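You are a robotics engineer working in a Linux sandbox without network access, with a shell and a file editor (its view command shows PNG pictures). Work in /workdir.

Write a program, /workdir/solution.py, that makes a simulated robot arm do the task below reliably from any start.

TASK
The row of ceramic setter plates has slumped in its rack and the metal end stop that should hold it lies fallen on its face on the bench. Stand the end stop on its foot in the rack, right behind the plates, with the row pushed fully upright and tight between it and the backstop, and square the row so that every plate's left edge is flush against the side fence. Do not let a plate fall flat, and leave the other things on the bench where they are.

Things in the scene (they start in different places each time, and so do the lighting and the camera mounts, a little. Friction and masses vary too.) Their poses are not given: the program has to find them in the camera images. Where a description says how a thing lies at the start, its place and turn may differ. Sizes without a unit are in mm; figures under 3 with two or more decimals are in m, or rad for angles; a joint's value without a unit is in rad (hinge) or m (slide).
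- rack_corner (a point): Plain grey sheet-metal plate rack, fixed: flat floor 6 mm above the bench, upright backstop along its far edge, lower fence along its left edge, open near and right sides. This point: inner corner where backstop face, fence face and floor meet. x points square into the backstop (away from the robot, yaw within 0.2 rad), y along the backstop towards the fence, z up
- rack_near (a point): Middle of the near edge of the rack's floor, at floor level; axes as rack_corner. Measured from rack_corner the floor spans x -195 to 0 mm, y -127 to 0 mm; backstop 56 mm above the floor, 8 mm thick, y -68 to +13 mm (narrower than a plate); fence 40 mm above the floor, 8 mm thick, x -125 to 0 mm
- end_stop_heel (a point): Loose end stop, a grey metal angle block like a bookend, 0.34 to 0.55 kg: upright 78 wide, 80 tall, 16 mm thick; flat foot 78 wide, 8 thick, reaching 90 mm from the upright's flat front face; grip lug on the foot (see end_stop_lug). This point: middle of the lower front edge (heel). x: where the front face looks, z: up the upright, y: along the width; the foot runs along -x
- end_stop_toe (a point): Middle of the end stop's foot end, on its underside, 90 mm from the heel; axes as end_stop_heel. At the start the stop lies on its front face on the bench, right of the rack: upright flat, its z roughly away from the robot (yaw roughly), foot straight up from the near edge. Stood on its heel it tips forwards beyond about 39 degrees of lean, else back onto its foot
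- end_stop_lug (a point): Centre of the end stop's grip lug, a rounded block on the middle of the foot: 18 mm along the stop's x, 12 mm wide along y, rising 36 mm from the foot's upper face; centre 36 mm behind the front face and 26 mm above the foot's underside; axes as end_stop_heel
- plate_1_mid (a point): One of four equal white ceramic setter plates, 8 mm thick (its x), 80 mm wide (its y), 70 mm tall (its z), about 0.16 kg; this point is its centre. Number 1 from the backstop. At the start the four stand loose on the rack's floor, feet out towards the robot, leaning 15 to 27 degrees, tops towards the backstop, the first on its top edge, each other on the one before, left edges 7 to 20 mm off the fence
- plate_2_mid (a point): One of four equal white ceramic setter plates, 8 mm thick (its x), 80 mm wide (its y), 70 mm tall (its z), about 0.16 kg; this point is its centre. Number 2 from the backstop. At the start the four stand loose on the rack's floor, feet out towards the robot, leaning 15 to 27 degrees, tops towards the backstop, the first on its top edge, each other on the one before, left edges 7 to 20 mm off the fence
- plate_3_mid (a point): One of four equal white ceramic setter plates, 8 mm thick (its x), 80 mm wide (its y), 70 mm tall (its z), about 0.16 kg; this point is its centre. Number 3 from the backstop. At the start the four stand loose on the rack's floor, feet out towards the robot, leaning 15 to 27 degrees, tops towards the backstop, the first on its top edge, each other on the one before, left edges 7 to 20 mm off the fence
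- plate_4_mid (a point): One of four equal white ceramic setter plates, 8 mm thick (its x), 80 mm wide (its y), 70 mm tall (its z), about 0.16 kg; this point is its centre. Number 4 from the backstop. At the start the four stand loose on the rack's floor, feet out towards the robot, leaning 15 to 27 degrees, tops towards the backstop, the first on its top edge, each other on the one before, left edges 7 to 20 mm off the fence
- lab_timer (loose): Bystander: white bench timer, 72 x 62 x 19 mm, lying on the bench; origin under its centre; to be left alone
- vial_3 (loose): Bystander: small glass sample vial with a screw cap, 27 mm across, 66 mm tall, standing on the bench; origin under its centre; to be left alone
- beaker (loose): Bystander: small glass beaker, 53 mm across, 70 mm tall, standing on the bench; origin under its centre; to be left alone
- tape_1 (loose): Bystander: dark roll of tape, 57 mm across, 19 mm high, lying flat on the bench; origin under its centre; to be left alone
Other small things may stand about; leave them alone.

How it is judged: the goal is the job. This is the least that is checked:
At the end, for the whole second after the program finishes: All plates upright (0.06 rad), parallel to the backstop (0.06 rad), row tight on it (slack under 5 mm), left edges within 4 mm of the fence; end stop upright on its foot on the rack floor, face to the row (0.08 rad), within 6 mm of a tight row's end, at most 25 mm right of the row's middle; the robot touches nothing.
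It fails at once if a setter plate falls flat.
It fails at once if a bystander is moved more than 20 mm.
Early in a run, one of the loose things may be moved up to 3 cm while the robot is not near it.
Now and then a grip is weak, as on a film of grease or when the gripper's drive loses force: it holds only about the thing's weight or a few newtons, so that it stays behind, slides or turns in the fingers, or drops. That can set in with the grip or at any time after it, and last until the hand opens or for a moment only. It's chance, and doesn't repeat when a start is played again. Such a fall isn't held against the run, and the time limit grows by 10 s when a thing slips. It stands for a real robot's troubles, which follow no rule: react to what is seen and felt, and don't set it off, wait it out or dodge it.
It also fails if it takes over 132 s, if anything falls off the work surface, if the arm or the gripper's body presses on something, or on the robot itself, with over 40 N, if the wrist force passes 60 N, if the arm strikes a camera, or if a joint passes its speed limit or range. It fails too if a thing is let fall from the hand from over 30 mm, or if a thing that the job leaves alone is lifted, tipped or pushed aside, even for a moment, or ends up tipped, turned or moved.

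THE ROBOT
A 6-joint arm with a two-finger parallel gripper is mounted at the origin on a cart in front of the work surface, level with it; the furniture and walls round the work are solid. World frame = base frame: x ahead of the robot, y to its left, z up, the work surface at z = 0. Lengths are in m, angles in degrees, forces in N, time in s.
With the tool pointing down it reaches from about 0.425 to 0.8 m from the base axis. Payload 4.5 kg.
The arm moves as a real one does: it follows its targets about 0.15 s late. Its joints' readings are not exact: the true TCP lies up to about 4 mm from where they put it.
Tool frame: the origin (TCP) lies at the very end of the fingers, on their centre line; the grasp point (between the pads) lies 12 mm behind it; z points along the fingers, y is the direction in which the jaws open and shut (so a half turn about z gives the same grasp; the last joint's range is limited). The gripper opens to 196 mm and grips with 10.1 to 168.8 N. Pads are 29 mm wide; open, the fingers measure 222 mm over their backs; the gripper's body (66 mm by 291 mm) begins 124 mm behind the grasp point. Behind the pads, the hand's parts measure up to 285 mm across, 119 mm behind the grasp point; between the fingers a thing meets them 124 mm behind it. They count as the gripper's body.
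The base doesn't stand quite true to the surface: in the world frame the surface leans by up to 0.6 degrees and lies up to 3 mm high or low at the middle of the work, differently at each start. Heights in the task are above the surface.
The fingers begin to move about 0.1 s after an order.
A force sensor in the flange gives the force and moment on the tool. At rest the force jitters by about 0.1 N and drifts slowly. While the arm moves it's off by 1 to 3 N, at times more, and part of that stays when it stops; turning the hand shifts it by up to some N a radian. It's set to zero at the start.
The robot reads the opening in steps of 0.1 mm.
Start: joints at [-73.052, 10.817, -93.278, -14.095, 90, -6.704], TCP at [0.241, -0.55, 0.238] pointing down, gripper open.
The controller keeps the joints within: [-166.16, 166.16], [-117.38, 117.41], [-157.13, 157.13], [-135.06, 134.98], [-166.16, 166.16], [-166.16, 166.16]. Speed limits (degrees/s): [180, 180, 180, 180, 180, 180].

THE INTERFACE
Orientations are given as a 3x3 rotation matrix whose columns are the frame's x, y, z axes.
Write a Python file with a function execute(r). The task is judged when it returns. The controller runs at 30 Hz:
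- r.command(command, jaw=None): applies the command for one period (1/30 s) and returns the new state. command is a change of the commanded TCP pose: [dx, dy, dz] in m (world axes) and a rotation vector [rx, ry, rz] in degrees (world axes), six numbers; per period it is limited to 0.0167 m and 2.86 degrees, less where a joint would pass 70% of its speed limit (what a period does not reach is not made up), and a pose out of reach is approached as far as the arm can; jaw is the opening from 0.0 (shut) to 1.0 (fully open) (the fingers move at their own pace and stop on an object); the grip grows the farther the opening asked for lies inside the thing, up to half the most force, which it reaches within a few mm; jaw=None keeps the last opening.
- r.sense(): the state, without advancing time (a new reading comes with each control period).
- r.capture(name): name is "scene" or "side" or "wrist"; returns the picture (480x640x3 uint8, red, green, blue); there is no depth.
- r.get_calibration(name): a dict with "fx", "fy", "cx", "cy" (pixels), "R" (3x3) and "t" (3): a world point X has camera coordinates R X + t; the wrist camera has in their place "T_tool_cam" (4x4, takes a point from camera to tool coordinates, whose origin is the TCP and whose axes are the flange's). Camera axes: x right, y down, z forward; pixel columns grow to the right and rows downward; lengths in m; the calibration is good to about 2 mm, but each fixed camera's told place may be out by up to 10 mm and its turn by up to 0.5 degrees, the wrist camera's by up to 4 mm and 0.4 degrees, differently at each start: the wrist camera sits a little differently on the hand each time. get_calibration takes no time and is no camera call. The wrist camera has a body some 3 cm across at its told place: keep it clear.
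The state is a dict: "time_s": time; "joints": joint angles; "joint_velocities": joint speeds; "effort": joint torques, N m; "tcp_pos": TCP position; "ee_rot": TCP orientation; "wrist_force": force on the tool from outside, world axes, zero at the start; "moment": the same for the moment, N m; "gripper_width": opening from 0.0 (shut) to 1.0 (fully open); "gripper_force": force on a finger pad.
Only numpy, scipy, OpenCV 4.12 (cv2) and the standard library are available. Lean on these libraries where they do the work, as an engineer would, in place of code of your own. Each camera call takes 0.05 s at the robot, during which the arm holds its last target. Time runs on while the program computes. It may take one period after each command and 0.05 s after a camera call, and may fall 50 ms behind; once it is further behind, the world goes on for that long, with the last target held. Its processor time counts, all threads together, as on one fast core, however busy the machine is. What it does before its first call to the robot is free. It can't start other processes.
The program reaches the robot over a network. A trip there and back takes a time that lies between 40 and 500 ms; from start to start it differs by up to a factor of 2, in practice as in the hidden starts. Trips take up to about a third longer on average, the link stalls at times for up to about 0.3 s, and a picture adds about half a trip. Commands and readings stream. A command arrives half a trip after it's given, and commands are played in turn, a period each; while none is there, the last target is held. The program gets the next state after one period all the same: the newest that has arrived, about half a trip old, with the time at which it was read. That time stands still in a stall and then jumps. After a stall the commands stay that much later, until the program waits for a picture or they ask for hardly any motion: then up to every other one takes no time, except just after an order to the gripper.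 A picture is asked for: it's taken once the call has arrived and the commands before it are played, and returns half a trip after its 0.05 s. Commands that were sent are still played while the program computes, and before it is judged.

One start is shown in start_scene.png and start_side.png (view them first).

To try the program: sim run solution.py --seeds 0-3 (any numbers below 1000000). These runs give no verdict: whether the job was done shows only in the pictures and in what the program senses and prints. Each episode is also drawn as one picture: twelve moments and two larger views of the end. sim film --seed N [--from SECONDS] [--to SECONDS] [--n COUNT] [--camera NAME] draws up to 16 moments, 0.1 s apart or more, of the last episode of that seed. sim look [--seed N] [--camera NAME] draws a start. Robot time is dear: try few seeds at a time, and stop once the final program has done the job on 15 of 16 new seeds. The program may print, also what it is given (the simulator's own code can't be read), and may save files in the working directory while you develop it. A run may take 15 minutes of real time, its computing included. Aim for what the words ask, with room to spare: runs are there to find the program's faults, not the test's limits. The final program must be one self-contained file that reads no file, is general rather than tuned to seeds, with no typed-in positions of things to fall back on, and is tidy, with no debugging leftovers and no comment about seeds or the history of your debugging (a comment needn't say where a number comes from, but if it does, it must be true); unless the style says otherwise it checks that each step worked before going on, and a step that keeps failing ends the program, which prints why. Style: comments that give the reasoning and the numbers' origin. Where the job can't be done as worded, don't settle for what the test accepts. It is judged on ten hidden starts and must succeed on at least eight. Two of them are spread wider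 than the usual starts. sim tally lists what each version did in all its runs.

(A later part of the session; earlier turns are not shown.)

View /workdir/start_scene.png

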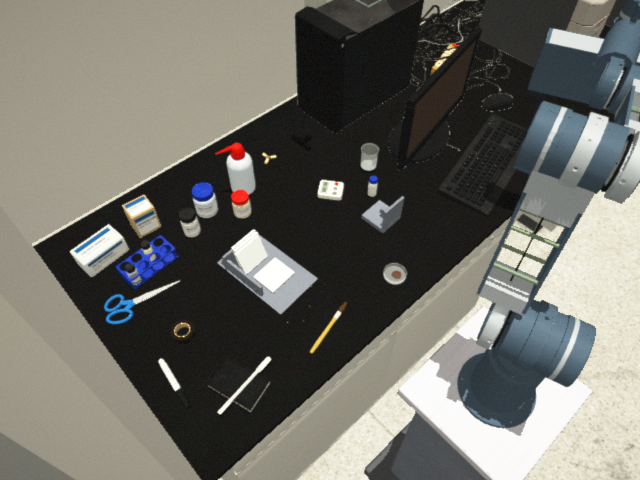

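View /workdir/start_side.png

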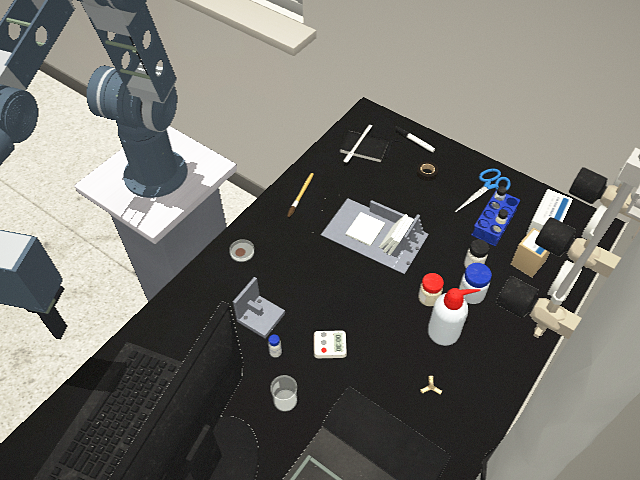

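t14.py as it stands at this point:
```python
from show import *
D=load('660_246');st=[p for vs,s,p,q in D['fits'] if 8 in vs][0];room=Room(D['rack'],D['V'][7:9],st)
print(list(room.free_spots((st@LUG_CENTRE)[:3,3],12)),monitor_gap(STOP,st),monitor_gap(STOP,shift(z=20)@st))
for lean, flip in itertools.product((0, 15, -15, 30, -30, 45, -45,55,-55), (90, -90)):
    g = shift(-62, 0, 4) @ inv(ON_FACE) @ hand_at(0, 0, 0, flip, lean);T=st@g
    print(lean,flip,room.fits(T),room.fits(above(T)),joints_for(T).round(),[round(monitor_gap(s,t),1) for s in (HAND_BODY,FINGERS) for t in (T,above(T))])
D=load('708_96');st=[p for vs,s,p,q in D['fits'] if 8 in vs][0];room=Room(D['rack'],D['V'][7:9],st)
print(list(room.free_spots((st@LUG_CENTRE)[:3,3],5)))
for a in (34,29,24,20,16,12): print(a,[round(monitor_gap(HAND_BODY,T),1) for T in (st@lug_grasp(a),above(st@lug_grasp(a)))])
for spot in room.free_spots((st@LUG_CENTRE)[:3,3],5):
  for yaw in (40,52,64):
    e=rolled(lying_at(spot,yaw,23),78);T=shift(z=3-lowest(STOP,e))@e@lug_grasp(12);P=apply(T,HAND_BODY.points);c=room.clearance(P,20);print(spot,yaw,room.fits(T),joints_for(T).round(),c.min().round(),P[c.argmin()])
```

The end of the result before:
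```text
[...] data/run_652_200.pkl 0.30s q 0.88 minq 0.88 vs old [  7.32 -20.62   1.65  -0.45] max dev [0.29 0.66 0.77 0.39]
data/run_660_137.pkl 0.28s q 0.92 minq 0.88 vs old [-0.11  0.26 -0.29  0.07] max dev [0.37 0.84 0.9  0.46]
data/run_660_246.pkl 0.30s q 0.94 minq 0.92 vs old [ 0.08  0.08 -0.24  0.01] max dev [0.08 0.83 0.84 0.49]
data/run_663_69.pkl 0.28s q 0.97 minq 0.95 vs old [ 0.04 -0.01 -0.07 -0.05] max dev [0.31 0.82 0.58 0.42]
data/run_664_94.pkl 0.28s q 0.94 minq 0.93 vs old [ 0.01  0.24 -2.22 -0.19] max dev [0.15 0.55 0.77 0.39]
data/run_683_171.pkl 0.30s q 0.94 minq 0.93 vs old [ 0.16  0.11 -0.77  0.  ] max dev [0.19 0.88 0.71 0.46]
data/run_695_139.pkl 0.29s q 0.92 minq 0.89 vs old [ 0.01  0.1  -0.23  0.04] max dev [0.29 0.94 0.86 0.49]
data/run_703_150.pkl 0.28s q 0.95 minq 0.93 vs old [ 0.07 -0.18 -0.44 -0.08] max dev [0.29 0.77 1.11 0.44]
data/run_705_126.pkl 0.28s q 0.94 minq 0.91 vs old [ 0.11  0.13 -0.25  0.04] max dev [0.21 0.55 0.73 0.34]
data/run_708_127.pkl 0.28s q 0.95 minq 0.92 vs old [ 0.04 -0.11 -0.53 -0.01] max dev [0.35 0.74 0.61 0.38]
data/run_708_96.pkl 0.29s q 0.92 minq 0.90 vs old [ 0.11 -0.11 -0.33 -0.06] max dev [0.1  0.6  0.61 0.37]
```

```bash
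cd /workdir && sim run dev.py --seeds 2004,2005,2007 2>&1 | tail -120
```

```text
seed 2004: ran (60.75 s, 1.94 s of it while the program computed)
  peaks (forces smoothed over 0.04 s; joint_speed as a share of its limit): {'wrist_N': 27.66, 'joint_speed': 0.54}
  printed:
       0.0 locate [0] RACK [613.3   0.4   6.    3.8  -0.   -0.2] 0.93
       0.0 locate [0] STOP [ 375.7 -298.1   -0.3   -0.9   -0.    89.9] 0.89
       8.1 locate [1] RACK ('rel', array([-0.8, 11.5, -0.6, -0.1,  0.1,  0.2])) 0.92
       8.1 locate [2] RACK ('rel', array([-2.3,  9.8, -0.6, -0.1,  0. ,  0.2])) 0.9
       8.1 locate [3] RACK ('rel', array([-1.6, 11.4, -0. , -0.2, -0. ,  0.2])) 0.97
       8.1 bundle [ 0.11  9.37  1.6  -0.28  0.55 -0.46 -0.75 -0.07 -3.18  0.04  0.3   0.35] 0.95
       8.1 locate [1, 2] PLATE ('rel', array([-133.6,  -49. ,    8.1,    0.2,   -0. ,   90. ])) 0.39
       8.1 locate [1, 2] PLATE ('rel', array([-64.7, -48.6,   3.4,  -0.1,  -0.1,  28.4])) 1.0
       12.2 locate [5] STOP [ 379.3 -319.7    3.4   -0.9   -0.1   90.1] 1.0
    [ 12.2 s] rolling the end stop onto its foot
       16.6 refine [6] STOP [-0.5  0.7 -0.1  0.4  0.1  1.2] 0.98 grip 58 11.7 [-3.   1.7 -5.7]
       20.2 refine [7] STOP [ 1.4  0.2 -0.5  0.3 -0.  -1.6] 0.99 grip 58 11.7 [-3.7  1.3 -5.7]
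       20.7    24.1 press [-0. -0. -1.] True moved 4.9 of 12.0 tcp [-233.  -239.6   24.9]
       28.8 locate [8] STOP [ 412.8 -230.3    2.4   39.8   -0.1    0.4] 0.96
    [ 28.8 s] carrying the end stop into the rack
       34.0 refine [9] STOP [-0.2  0.6 -0.5  0.1 -0.2 -0.1] 0.98 grip 56 11.7 [-4.9  0.8 -5.2]
       36.8 refine [10] STOP [-0.2  0.5 -1.2 -0.  -0.1  0. ] 0.98 grip 56 11.7 [-3.4  1.  -5.6]
       37.3    40.4 press [-0. -0. -1.] True moved 3.8 of 12.0 tcp [-107.4  -43.    20.2]
    [ 40.8 s] pushing the row tight
       40.8    46.0 press [ 1.   0.1 -0. ] True moved 40.3 of 48.6 tcp [-67.1 -43.1  21.2]
       50.0 refine [11] RACK [ 0.1 -0.3 -0.  -0.1  0.   0. ] 0.95 grip 0 120.0 [-3.3  1.7 -0.5]
       50.0 locate [11] STOP ('rel', array([-31.1, -42.9,  -2.2,  -0.1,   0.1,  -0.1])) 0.9
    [ 50.0 s] slack -0.9 mm, stop askew 0.2 degrees, gaps to the fence [19.2 14.  17.8  8.8] mm
    [ 50.0 s] squaring the row
       51.9    56.1 press [-0.1  1.  -0. ] True moved 25.2 of 31.0 tcp [-13.5 -93.8  16. ]
       59.1 refine [12] RACK [-0.   0.2  0.   0.  -0.   0. ] 0.9 grip 0 120.0 [-3.5  1.8 -0.6]
       59.1 locate [12] STOP ('rel', array([-31.3, -42.2,  -1.6,   0.7,   0.2,  -0.3])) 0.92
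    [ 59.1 s] slack -0.7 mm, stop askew 0.8 degrees, gaps to the fence [-0.2 -0.2 -0.2 -0.2] mm
    [ 59.1 s] done: the row is upright, tight and against the fence
       press peaks [20, 16, 27, 13] tag 612_9
seed 2005: ran (58.81 s, 1.99 s of it while the program computed)
  peaks (forces smoothed over 0.04 s; joint_speed as a share of its limit): {'wrist_N': 22.96, 'joint_speed': 0.54}
  printed:
       0.0 locate [0] RACK [652.2 200.9   5.1   9.    0.1  -0.1] 0.92
       0.0 locate [0] STOP [ 410.2 -134.8   -0.7    5.     0.    89.9] 0.83
       8.1 locate [1] RACK ('rel', array([  7.6, -24.1,   1.7,  -0.2,  -0.1,   0.1])) 0.99
       8.1 locate [2] RACK ('rel', array([ 10.1, -21.6,   1.8,  -0.1,  -0.1,  -0.3])) 0.99
       8.1 locate [3] RACK ('rel', array([  7. , -24.2,   1.2,  -0.3,  -0.4,   0. ])) 0.93
       8.1 bundle [  7.32 -20.62   1.62  -0.57   0.1   -0.45  -3.6   -1.53  -0.84  -0.23  -0.04   0.22] 0.88
       8.1 locate [1, 2] PLATE ('rel', array([-135.4,  -42.8,    8.1,    2. ,    0. ,   90. ])) 0.38
       8.1 locate [1, 2] PLATE ('rel', array([-65.6, -48. ,   3.9,  -0. ,  -0.1,  29.2])) 0.99
       12.1 locate [5] STOP [ 437.4 -142.1    0.6    3.3   -0.    89.9] 1.0
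    [ 12.1 s] rolling the end stop onto its foot
       16.5 refine [6] STOP [ 2.3  0.5 -0.6 -0.3  0.   1.2] 0.91 grip 56 11.7 [ 0.3 -0.3 -5.7]
       19.9 refine [7] STOP [-0.3  0.  -0.7  0.2  0.1  0.2] 1.0 grip 56 11.7 [ 0.  -0.2 -4.8]
       20.6    24.4 press [-0. -0. -1.] True moved 6.7 of 12.0 tcp [-230.8 -294.    13.9]
       28.3 locate [8] STOP [ 504.3 -123.2   -0.4   39.8    0.    -0.3] 0.99
    [ 28.3 s] carrying the end stop into the rack
       33.7 refine [9] STOP [ 0.1  0.4 -2.4 -0.1 -0.2  0. ] 0.98 grip 56 11.7 [-0.5 -0.6 -4.8]
       36.2 refine [10] STOP [ 0.1  0.1  1.2 -0.2 -0.1  0.1] 0.98 grip 56 11.7 [-0.2 -0.3 -4.9]
       36.8    39.3 press [-0. -0. -1.] True moved 3.9 of 12.0 tcp [-108.7  -43.    21.8]
    [ 39.6 s] pushing the row tight
       39.6    44.0 press [ 1.   0.1 -0. ] True moved 41.3 of 49.6 tcp [-67.4 -43.   22.8]
       47.7 refine [11] RACK [ 0.3 -0.1 -0.1  0.   0.   0. ] 0.98 grip 0 120.0 [-0.   0.4  0.1]
       47.7 locate [11] STOP ('rel', array([-31.5, -43.2,  -0.6,   0.6,   0.5,  -0.2])) 0.93
    [ 47.7 s] slack -0.2 mm, stop askew 0.8 degrees, gaps to the fence [12.8 15.8 12.   8.5] mm
    [ 47.7 s] squaring the row
       49.7    54.3 press [-0.1  1.  -0. ] True moved 25.1 of 31.0 tcp [-13.5 -93.9  16. ]
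       57.2 refine [12] RACK [ 0.2  0.1 -0.   0.   0.   0. ] 0.92 grip 0 120.0 [0.2 0.2 0.4]
       57.2 locate [12] STOP ('rel', array([-31.7, -43.2,  -0.2,   0.6,   0.3,  -0.2])) 0.91
    [ 57.2 s] slack -0.1 mm, stop askew 0.7 degrees, gaps to the fence [0.  0.2 0.2 0.2] mm
    [ 57.2 s] done: the row is upright, tight and against the fence
       press peaks [12, 12, 23, 12] tag 662_181
seed 2007: ran (82.39 s, 2.61 s of it while the program computed)
  peaks (forces smoothed over 0.04 s; joint_speed as a share of its limit): {'wrist_N': 28.02, 'joint_speed': 0.54}
  printed:
       0.0 locate [0] RACK [657.7  72.7   6.7   4.5   0.   -0.2] 0.89
       0.0 locate [0] STOP [ 336.3 -263.5   -0.2  -18.9   -0.    89.9] 0.84
       7.9 locate [1] RACK ('rel', array([ 2.4, -7.6, -2.1, -1.2, -0. ,  0.2])) 0.99
       7.9 locate [2] RACK ('rel', array([ 7.9, -7.7, -2.2, -1.2, -0. ,  0.2])) 0.99
       7.9 locate [3] RACK ('rel', array([ 1.8, -7.2, -1.3, -1.1, -0.1,  0.2])) 0.99
       7.9 bundle [ 5.46 -3.87 -0.   -0.1   0.32 -1.4  -3.29 -2.13 -2.38  0.09 -0.12  0.23] 0.98
       7.9 locate [1, 2] PLATE ('rel', array([-133.7,  -41.5,    8.1,    0.8,    0. ,   90. ])) 0.29
       7.9 locate [1, 2] PLATE ('rel', array([-63.8, -55.7,   3.6,  -0. ,  -0. ,  27.2])) 0.9
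       12.1 locate [5] STOP [ 319.2 -286.9    0.5  -18.5    0.    90. ] 0.99
    [ 12.1 s] rolling the end stop onto its foot
       16.4 refine [6] STOP [ 1.3  0.5 -1.4 -0.3  0.1  1.7] 1.0 grip 56 11.7 [ 1.  -1.4 -3.8]
       20.2 refine [7] STOP [-0.1  0.1 -0.7  0.3  0.2  0.1] 1.0 grip 56 11.7 [-2.4 -4.  -7. ]
       20.8    24.4 press [-0. -0. -1.] True moved 6.6 of 12.0 tcp [-305.9 -300.    16.1]
       28.5 locate [8] STOP [ 399.2 -229.2    0.    39.5   -0.1   -0.3] 0.99
    [ 28.5 s] carrying the end stop into the rack
       33.9 refine [9] STOP [-3.9  0.5 -4.3  0.1  0.4  4.8] 0.64 grip 55 11.7 [-1.5 -3.  -3.8]
    [ 33.9 s] trying again: it has moved in the fingers
       33.9    36.4 press [-0. -0. -1.] True moved 10.5 of 17.8 tcp [-223.  -189.8   22.3]
       41.3 locate [11] STOP [ 481.2 -121.8    0.5   22.3   -0.2   -0.2] 1.0
    [ 41.3 s] carrying the end stop into the rack
       45.9 refine [12] STOP [-0.3 -1.4 -0.8 -0.3  0.5  0.6] 0.58 grip 9 11.6 [-0.9 -3.7  0.4]
    [ 45.9 s] trying again: it has moved in the fingers
       45.9    46.9 press [-0. -0. -1.] True moved 0.3 of 17.8 tcp [-220.9 -185.1   32.5]
       51.7 locate [14] STOP [ 483.8 -117.5    0.9   20.9   -0.1   -0.3] 1.0
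    [ 51.7 s] carrying the end stop into the rack
       56.3 refine [15] STOP [-0.4  0.5 -2.3 -0.  -0.1  0.2] 1.0 grip 56 11.7 [-1.6 -2.7 -4.3]
       59.2 refine [16] STOP [ 0.   0.2  1.  -0.2 -0.   0.4] 1.0 grip 56 11.7 [-1.3 -2.1 -3.8]
       59.7    62.3 press [-0. -0. -1.] True moved 3.8 of 12.0 tcp [-106.5  -43.    21.5]
    [ 62.7 s] pushing the row tight
       62.7    67.2 press [ 1.   0.1 -0. ] True moved 38.7 of 47.8 tcp [-67.8 -43.   22.5]
       71.0 refine [17] RACK [ 0.1 -0.2 -0.  -0.1  0.   0. ] 0.97 grip 0 120.0 [-1.6 -2.2 -1. ]
       71.0 locate [17] STOP ('rel', array([-32.5, -44.1,   0.9,   0.2,  -0. ,  -0.1])) 0.94
    [ 71.0 s] slack 0.6 mm, stop askew 0.2 degrees, gaps to the fence [11.8 17.   8.8 15.2] mm
    [ 71.0 s] squaring the row
       72.9    77.8 press [-0.1  1.  -0. ] True moved 26.0 of 31.0 tcp [-13.5 -93.   16. ]
       80.8 refine [18] RACK [-0.  0.  0. -0. -0.  0.] 0.92 grip 0 120.0 [-1.8 -2.7 -1.1]
       80.8 locate [18] STOP ('rel', array([-32.5, -44.3,   0.7,   0.1,  -0.2,  -0. ])) 0.93
    [ 80.8 s] slack 0.5 mm, stop askew 0.2 degrees, gaps to the fence [-0.2  0.   0.   0. ] mm
    [ 80.8 s] done: the row is upright, tight and against the fence
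       press peaks [23, 15, 29, 11, 21, 12] tag 663_69
seed 2004 drawn, picture: /workdir/pics/film_36_2004.png
seed 2005 drawn, picture: /workdir/pics/film_36_2005.png
seed 2007 drawn, picture: /workdir/pics/film_36_2007.png
3 run
```

```bash
cd /workdir && cat t12.py; nproc; (OMP_NUM_THREADS=1 timeout 900 python t12.py 11 | tail -25)
```

```text
# dry run of the motion logic against an ideal robot, over starts spread wider than those seen
from show import *
import collections,time
cells=np.mgrid[290:760:6,-400:330:6,5:75:13].reshape(3,-1).T
def cone(c,r,k): return np.hypot(*(cells[:,:2]-c).T)<r-k*np.maximum(cells[:,2]-18,0)
class A(Arm):
    def __init__(s): s.pose=forward([-73.052,10.817,-93.278,-14.095,90,-6.704]);s.opening=196;s.held_width=None;s.state=dict(time_s=0);s.worst=99
    def sensed(s): return s.pose
    def follow(s,poses,*a,**k):
        for p in subdivide([s.pose,*poses],15,4):
            if not (abs(joints_for(p))<JOINT_RANGE).all(): raise Failure('reach')
            w0=s.worst;s.worst=min(s.worst,*[sh.gap(apply(inv(P)@p,HAND_BODY.points)).min() for sh,P in FURNITURE])
            if s.worst<w0: s.wp=six(p@turn('x',180))
        s.pose=poses[-1]
    def wait(s,t): pass
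    def grip(s,*a,**k): pass
    def release(s,*a): pass
    def press(s,d,travel,force,lead,free=0): s.move_by(d*max(free,2.5));return True
class J(Job):
    def __init__(s): s.arm=A();s.steps=[];s.tries=collections.Counter()
    def say(s,t): s.steps.append(t.split()[0])
    def see_held(s,sh): return np.eye(4),0,0,1
rng=np.random.default_rng(int(sys.argv[1]));C=collections.Counter()
for n in range(110):
    rack=shift(rng.uniform(575,740),rng.uniform(0,330),6)@turn('z',rng.uniform(-15,15))
    st=shift(rng.uniform(330 if n%2 else 450,570),rng.uniform(-315,-100 if n%2 else -220))@turn('z',rng.uniform(-70,70))@ON_FACE
    vial=rng.uniform((480,-270),(600,-120));m=cone((350,-65),36,.2)|cone(vial,17,0)|cone(rng.uniform((570,-200),(720,-100)),45,.3)
    P=apply(st,STOP.points)
    if STOP.gap(apply(inv(st),cells[m])).min()<12 or RACK.gap(apply(inv(rack),np.vstack([P,cells[m]]))).min()<15 or min(sh.gap(apply(inv(T),P)).min() for sh,T in FURNITURE)<5: continue
    j=J();j.rack=rack;j.room=Room(rack);j.stop=st;t=time.time();j.row_foot=-50
    try:
        for tool in ((-165,-55,130,0,10),(-80,-120,115,70,10),(-120,-55,115,0,-8)): j.travel(j.vantage(*tool))
        j.flat_plate=rack@shift(-140,-50,8)@ON_FACE
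        for f in (j.slide_plate_out,j.lean_plate):
            f();j.arm.move_by(UP*(115-j.arm.pose[2,3]));j.travel(j.vantage(-160,-60,115,0,5));j.flat_plate=rack@shift(-180,-65,8)@ON_FACE
        j.steps=['map'];j.row_foot=-63
        place=(st@LUG_CENTRE)[:3,3];j.travel(j.overhead(.7*apply(rack,[-190,-127,0])+.3*place));j.travel(j.overhead((min(place[0],520),max(place[1]-30,-275))))
        j.room.clutter=cKDTree(cells[m])
        for k in range(3):
            j.stand_stop();j.travel(j.overhead((j.stop@LUG_CENTRE)[:3,3],130));j.stop=shift(*rng.uniform(-7,7,2),-lowest(STOP,j.stop))@j.stop
            if j.stop[2,2]>.7: break
        j.bring_stop_in();j.push_row();j.travel(j.vantage(-130,-120,110,20,14));j.square_row(np.array([20.]));j.travel(j.vantage(-130,-120,110,20,14))
        C[' '.join(j.steps)]+=1
        if j.arm.worst<3: print('close',j.arm.worst,j.steps,six(st),j.arm.wp)
    except Failure as e: C['fail']+=1;print(e,j.steps,six(rack)[[0,1,3]],six(st)[[0,1,3]],vial)
print(C)
4
the hand has no room to take the end stop ['map'] [610.93 138.44  -7.87] [ 554.16 -288.51  -47.19] [ 575.6  -155.83]
Counter({'map rolling carrying pushing squaring': 33, 'map moving rolling carrying pushing squaring': 22, 'fail': 1})
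```

```bash
cd /workdir && sed -e 's/rng.uniform(575,740),rng.uniform(0,330)/rng.uniform(575,720),rng.uniform(-50,120)/' -e "s/st=shift(.*/st=shift(rng.uniform(305,470),rng.uniform(-350,-220))@turn('z',rng.uniform(-45,45))@ON_FACE/" -e 's/FURNITURE)<5: continue/FURNITURE)<1: continue/' t12.py > t14.py; for s in 1 2 3; do (OMP_NUM_THREADS=1 timeout 900 python t14.py $s > o$s.txt 2>&1 &) ; done; sleep 100; tail -n 20 o1.txt o2.txt o3.txt
```

```text
==> o1.txt <==
Counter({'map rolling carrying pushing squaring': 34, 'map moving rolling carrying pushing squaring': 5})

==> o2.txt <==
Counter({'map rolling carrying pushing squaring': 36, 'map moving rolling carrying pushing squaring': 6})

==> o3.txt <==
Counter({'map rolling carrying pushing squaring': 40})
```

```bash
cd /workdir && awk 'length>116' solution.py; python -m pyflakes solution.py 2>/dev/null; md5sum solution.py; sim run solution.py --seeds 3000-3003 2>&1 | tail -70
```

```text
b7598cf238f5529b94fea70f5b9cde09  solution.py
seed 3000: ran (67.71 s, 1.88 s of it while the program computed)
  peaks (forces smoothed over 0.04 s; joint_speed as a share of its limit): {'wrist_N': 23.45, 'joint_speed': 0.54}
  printed:
    [ 14.5 s] rolling the end stop onto its foot
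    [ 30.8 s] carrying the end stop into the rack
    [ 45.1 s] pushing the row tight
    [ 56.2 s] slack -0.7 mm, stop askew 0.5 degrees, gaps to the fence [17.8 14.5 19.8 10.8] mm
    [ 56.2 s] squaring the row
    [ 66.0 s] slack -0.6 mm, stop askew 0.6 degrees, gaps to the fence [-0.2 -0.2  0.   0. ] mm
    [ 66.0 s] done: the row is upright, tight and against the fence
seed 3001: ran (74.01 s, 2.06 s of it while the program computed)
  peaks (forces smoothed over 0.04 s; joint_speed as a share of its limit): {'wrist_N': 20.05, 'joint_speed': 0.52}
  printed:
    [ 13.1 s] rolling the end stop onto its foot
    [ 29.5 s] carrying the end stop into the rack
    [ 44.8 s] pushing the row tight
    [ 53.3 s] slack 4.9 mm, stop askew 0.5 degrees, gaps to the fence [11.2 15.2  9.5  9.8] mm
    [ 53.3 s] taking the end stop again to tighten the row
    [ 56.4 s] pushing the row tight
    [ 63.1 s] slack 0.0 mm, stop askew 0.8 degrees, gaps to the fence [11.2 15.2  9.8 14.5] mm
    [ 63.1 s] squaring the row
    [ 72.4 s] slack -1.0 mm, stop askew 0.5 degrees, gaps to the fence [0. 0. 0. 0.] mm
    [ 72.4 s] done: the row is upright, tight and against the fence
seed 3002: ran (73.07 s, 2.08 s of it while the program computed)
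  peaks (forces smoothed over 0.04 s; joint_speed as a share of its limit): {'wrist_N': 22.39, 'joint_speed': 0.54}
  printed:
    [ 12.2 s] moving the end stop to a roomier place
    [ 25.6 s] rolling the end stop onto its foot
    [ 41.3 s] carrying the end stop into the rack
    [ 53.8 s] pushing the row tight
    [ 62.5 s] slack -1.1 mm, stop askew 0.1 degrees, gaps to the fence [ 8.2  8.   7.2 11.5] mm
    [ 62.5 s] squaring the row
    [ 71.5 s] slack -1.0 mm, stop askew 0.1 degrees, gaps to the fence [ 0.  -0.2 -0.2 -0.2] mm
    [ 71.5 s] done: the row is upright, tight and against the fence
seed 3003: ran (72.22 s, 1.98 s of it while the program computed)
  peaks (forces smoothed over 0.04 s; joint_speed as a share of its limit): {'wrist_N': 14.66, 'joint_speed': 0.55}
  printed:
    [ 14.3 s] rolling the end stop onto its foot
    [ 30.7 s] carrying the end stop into the rack
    [ 45.4 s] pushing the row tight
    [ 59.4 s] slack 0.3 mm, stop askew 0.4 degrees, gaps to the fence [10.2  7.  10.5  7.5] mm
    [ 59.4 s] squaring the row
    [ 70.6 s] slack 0.8 mm, stop askew 0.2 degrees, gaps to the fence [-0.2 -0.2 -0.2 -0.2] mm
    [ 70.6 s] done: the row is upright, tight and against the fence
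seed 3000 drawn, picture: /workdir/pics/film_40_3000.png
seed 3001 drawn, picture: /workdir/pics/film_40_3001.png
seed 3002 drawn, picture: /workdir/pics/film_40_3002.png
seed 3003 drawn, picture: /workdir/pics/film_40_3003.png
4 run
```

```bash
cd /workdir && sim run solution.py --seeds 3004-3007 2>&1 | tail -70
```

```text
seed 3004: ran (60.58 s, 1.88 s of it while the program computed)
  peaks (forces smoothed over 0.04 s; joint_speed as a share of its limit): {'wrist_N': 20.26, 'joint_speed': 0.55}
  printed:
    [ 12.7 s] rolling the end stop onto its foot
    [ 29.0 s] carrying the end stop into the rack
    [ 41.5 s] pushing the row tight
    [ 49.7 s] slack -0.9 mm, stop askew 0.5 degrees, gaps to the fence [17.8  9.2 12.2 14.5] mm
    [ 49.7 s] squaring the row
    [ 59.0 s] slack -0.9 mm, stop askew 0.4 degrees, gaps to the fence [ 0.  -0.2  0.   0. ] mm
    [ 59.0 s] done: the row is upright, tight and against the fence
seed 3005: ran (59.32 s, 1.94 s of it while the program computed)
  peaks (forces smoothed over 0.04 s; joint_speed as a share of its limit): {'wrist_N': 20.63, 'joint_speed': 0.54}
  printed:
    [ 12.8 s] rolling the end stop onto its foot
    [ 28.1 s] carrying the end stop into the rack
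    [ 41.0 s] pushing the row tight
    [ 49.2 s] slack -0.3 mm, stop askew 0.7 degrees, gaps to the fence [ 9.2  9.5 17.   8.5] mm
    [ 49.2 s] squaring the row
    [ 57.7 s] slack -0.2 mm, stop askew 1.0 degrees, gaps to the fence [0. 0. 0. 0.] mm
    [ 57.7 s] done: the row is upright, tight and against the fence
seed 3006: ran (100.32 s, 2.51 s of it while the program computed)
  peaks (forces smoothed over 0.04 s; joint_speed as a share of its limit): {'wrist_N': 20.79, 'joint_speed': 0.55}
  printed:
    [  7.9 s] sliding the flat plate away from the fence
    [ 19.8 s] setting the flat plate on the row
    [ 42.9 s] rolling the end stop onto its foot
    [ 58.3 s] carrying the end stop into the rack
    [ 63.9 s] trying again: it has moved in the fingers
    [ 71.3 s] carrying the end stop into the rack
    [ 81.8 s] pushing the row tight
    [ 88.9 s] slack 0.7 mm, stop askew 0.2 degrees, gaps to the fence [14.5  7.   9.2 22.2] mm
    [ 88.9 s] squaring the row
    [ 98.8 s] slack 0.7 mm, stop askew 0.3 degrees, gaps to the fence [-0.2 -0.2 -0.2 -0.2] mm
    [ 98.8 s] done: the row is upright, tight and against the fence
seed 3007: ran (61.81 s, 1.93 s of it while the program computed)
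  peaks (forces smoothed over 0.04 s; joint_speed as a share of its limit): {'wrist_N': 18.34, 'joint_speed': 0.55}
  printed:
    [ 13.4 s] rolling the end stop onto its foot
    [ 29.0 s] carrying the end stop into the rack
    [ 42.8 s] pushing the row tight
    [ 51.5 s] slack -0.4 mm, stop askew 0.4 degrees, gaps to the fence [10.5 12.8 14.8 11.8] mm
    [ 51.5 s] squaring the row
    [ 60.2 s] slack -1.1 mm, stop askew 0.3 degrees, gaps to the fence [-0.2 -0.2 -0.2 -0.2] mm
    [ 60.2 s] done: the row is upright, tight and against the fence
seed 3004 drawn, picture: /workdir/pics/film_44_3004.png
seed 3005 drawn, picture: /workdir/pics/film_44_3005.png
seed 3006 drawn, picture: /workdir/pics/film_44_3006.png
seed 3007 drawn, picture: /workdir/pics/film_44_3007.png
4 run
```

```bash
cd /workdir && sim run solution.py --seeds 3008-3011 2>&1 | tail -70
```

```text
seed 3008: ran (63.21 s, 1.88 s of it while the program computed)
  peaks (forces smoothed over 0.04 s; joint_speed as a share of its limit): {'wrist_N': 24.78, 'joint_speed': 0.55}
  printed:
    [ 13.0 s] rolling the end stop onto its foot
    [ 29.4 s] carrying the end stop into the rack
    [ 42.6 s] pushing the row tight
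    [ 52.1 s] slack -1.0 mm, stop askew 0.7 degrees, gaps to the fence [10.2 18.5 16.5 10. ] mm
    [ 52.1 s] squaring the row
    [ 61.6 s] slack -1.1 mm, stop askew 0.8 degrees, gaps to the fence [-0.2  0.   0.   0. ] mm
    [ 61.6 s] done: the row is upright, tight and against the fence
seed 3009: ran (63.1 s, 1.86 s of it while the program computed)
  peaks (forces smoothed over 0.04 s; joint_speed as a share of its limit): {'wrist_N': 21.42, 'joint_speed': 0.53}
  printed:
    [ 13.5 s] rolling the end stop onto its foot
    [ 29.9 s] carrying the end stop into the rack
    [ 42.6 s] pushing the row tight
    [ 52.0 s] slack -1.1 mm, stop askew 0.4 degrees, gaps to the fence [ 8.5  8.8  9.8 13.5] mm
    [ 52.0 s] squaring the row
    [ 61.5 s] slack -1.1 mm, stop askew 0.4 degrees, gaps to the fence [-0.2  0.   0.   0. ] mm
    [ 61.5 s] done: the row is upright, tight and against the fence
seed 3010: stopped at 19.72 s: the program stopped with an error, or used up its computing time (19.72 s, 1.43 s of it while the program computed)
  peaks (forces smoothed over 0.04 s; joint_speed as a share of its limit): {'wrist_N': 6.21, 'joint_speed': 0.54}
  printed:
    Traceback (most recent call last):
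      File "/workdir/solution.py", line 1016, in roll_stop
        self.check_hold(STOP)
        ~~~~~~~~~~~~~~~^^^^^^
      File "/workdir/solution.py", line 965, in check_hold
        raise Slip("it has moved in the fingers")
    program.Slip: it has moved in the fingers
    
    During handling of the above exception, another exception occurred:
    
    Traceback (most recent call last):
      File "/workdir/solution.py", line 1245, in execute
        job.run()
        ~~~~~~~^^
      File "/workdir/solution.py", line 1229, in run
        if self.next_step():
           ~~~~~~~~~~~~~~^^
      File "/workdir/solution.py", line 1217, in next_step
        self.stand_stop()
        ~~~~~~~~~~~~~~~^^
      File "/workdir/solution.py", line 1004, in stand_stop
        return step(*plan)
      File "/workdir/solution.py", line 1021, in roll_stop
        self.carry(arc[::-1] + [face_down] * self.room.fits(above(face_down @ grasp)))
                               ~~~~~~~~~~~~^~~~~~~~~~~~~~~~~~~~~~~~~~~~~~~~~~~~~~~~~~
    TypeError: can't multiply sequence by non-int of type 'numpy.bool'
    [ 12.2 s] rolling the end stop onto its foot
seed 3011: ran (68.42 s, 1.9 s of it while the program computed)
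  peaks (forces smoothed over 0.04 s; joint_speed as a share of its limit): {'wrist_N': 24.89, 'joint_speed': 0.55}
  printed:
    [ 14.3 s] rolling the end stop onto its foot
    [ 32.1 s] carrying the end stop into the rack
    [ 46.4 s] pushing the row tight
    [ 56.7 s] slack -1.1 mm, stop askew 0.4 degrees, gaps to the fence [19.8 13.5 16.2 13.5] mm
    [ 56.7 s] squaring the row
    [ 66.8 s] slack -1.1 mm, stop askew 0.4 degrees, gaps to the fence [-0.2 -0.2  0.   0. ] mm
    [ 66.8 s] done: the row is upright, tight and against the fence
seed 3008 drawn, picture: /workdir/pics/film_48_3008.png
seed 3009 drawn, picture: /workdir/pics/film_48_3009.png
seed 3010 drawn, picture: /workdir/pics/film_48_3010.png
seed 3011 drawn, picture: /workdir/pics/film_48_3011.png
4 run
```

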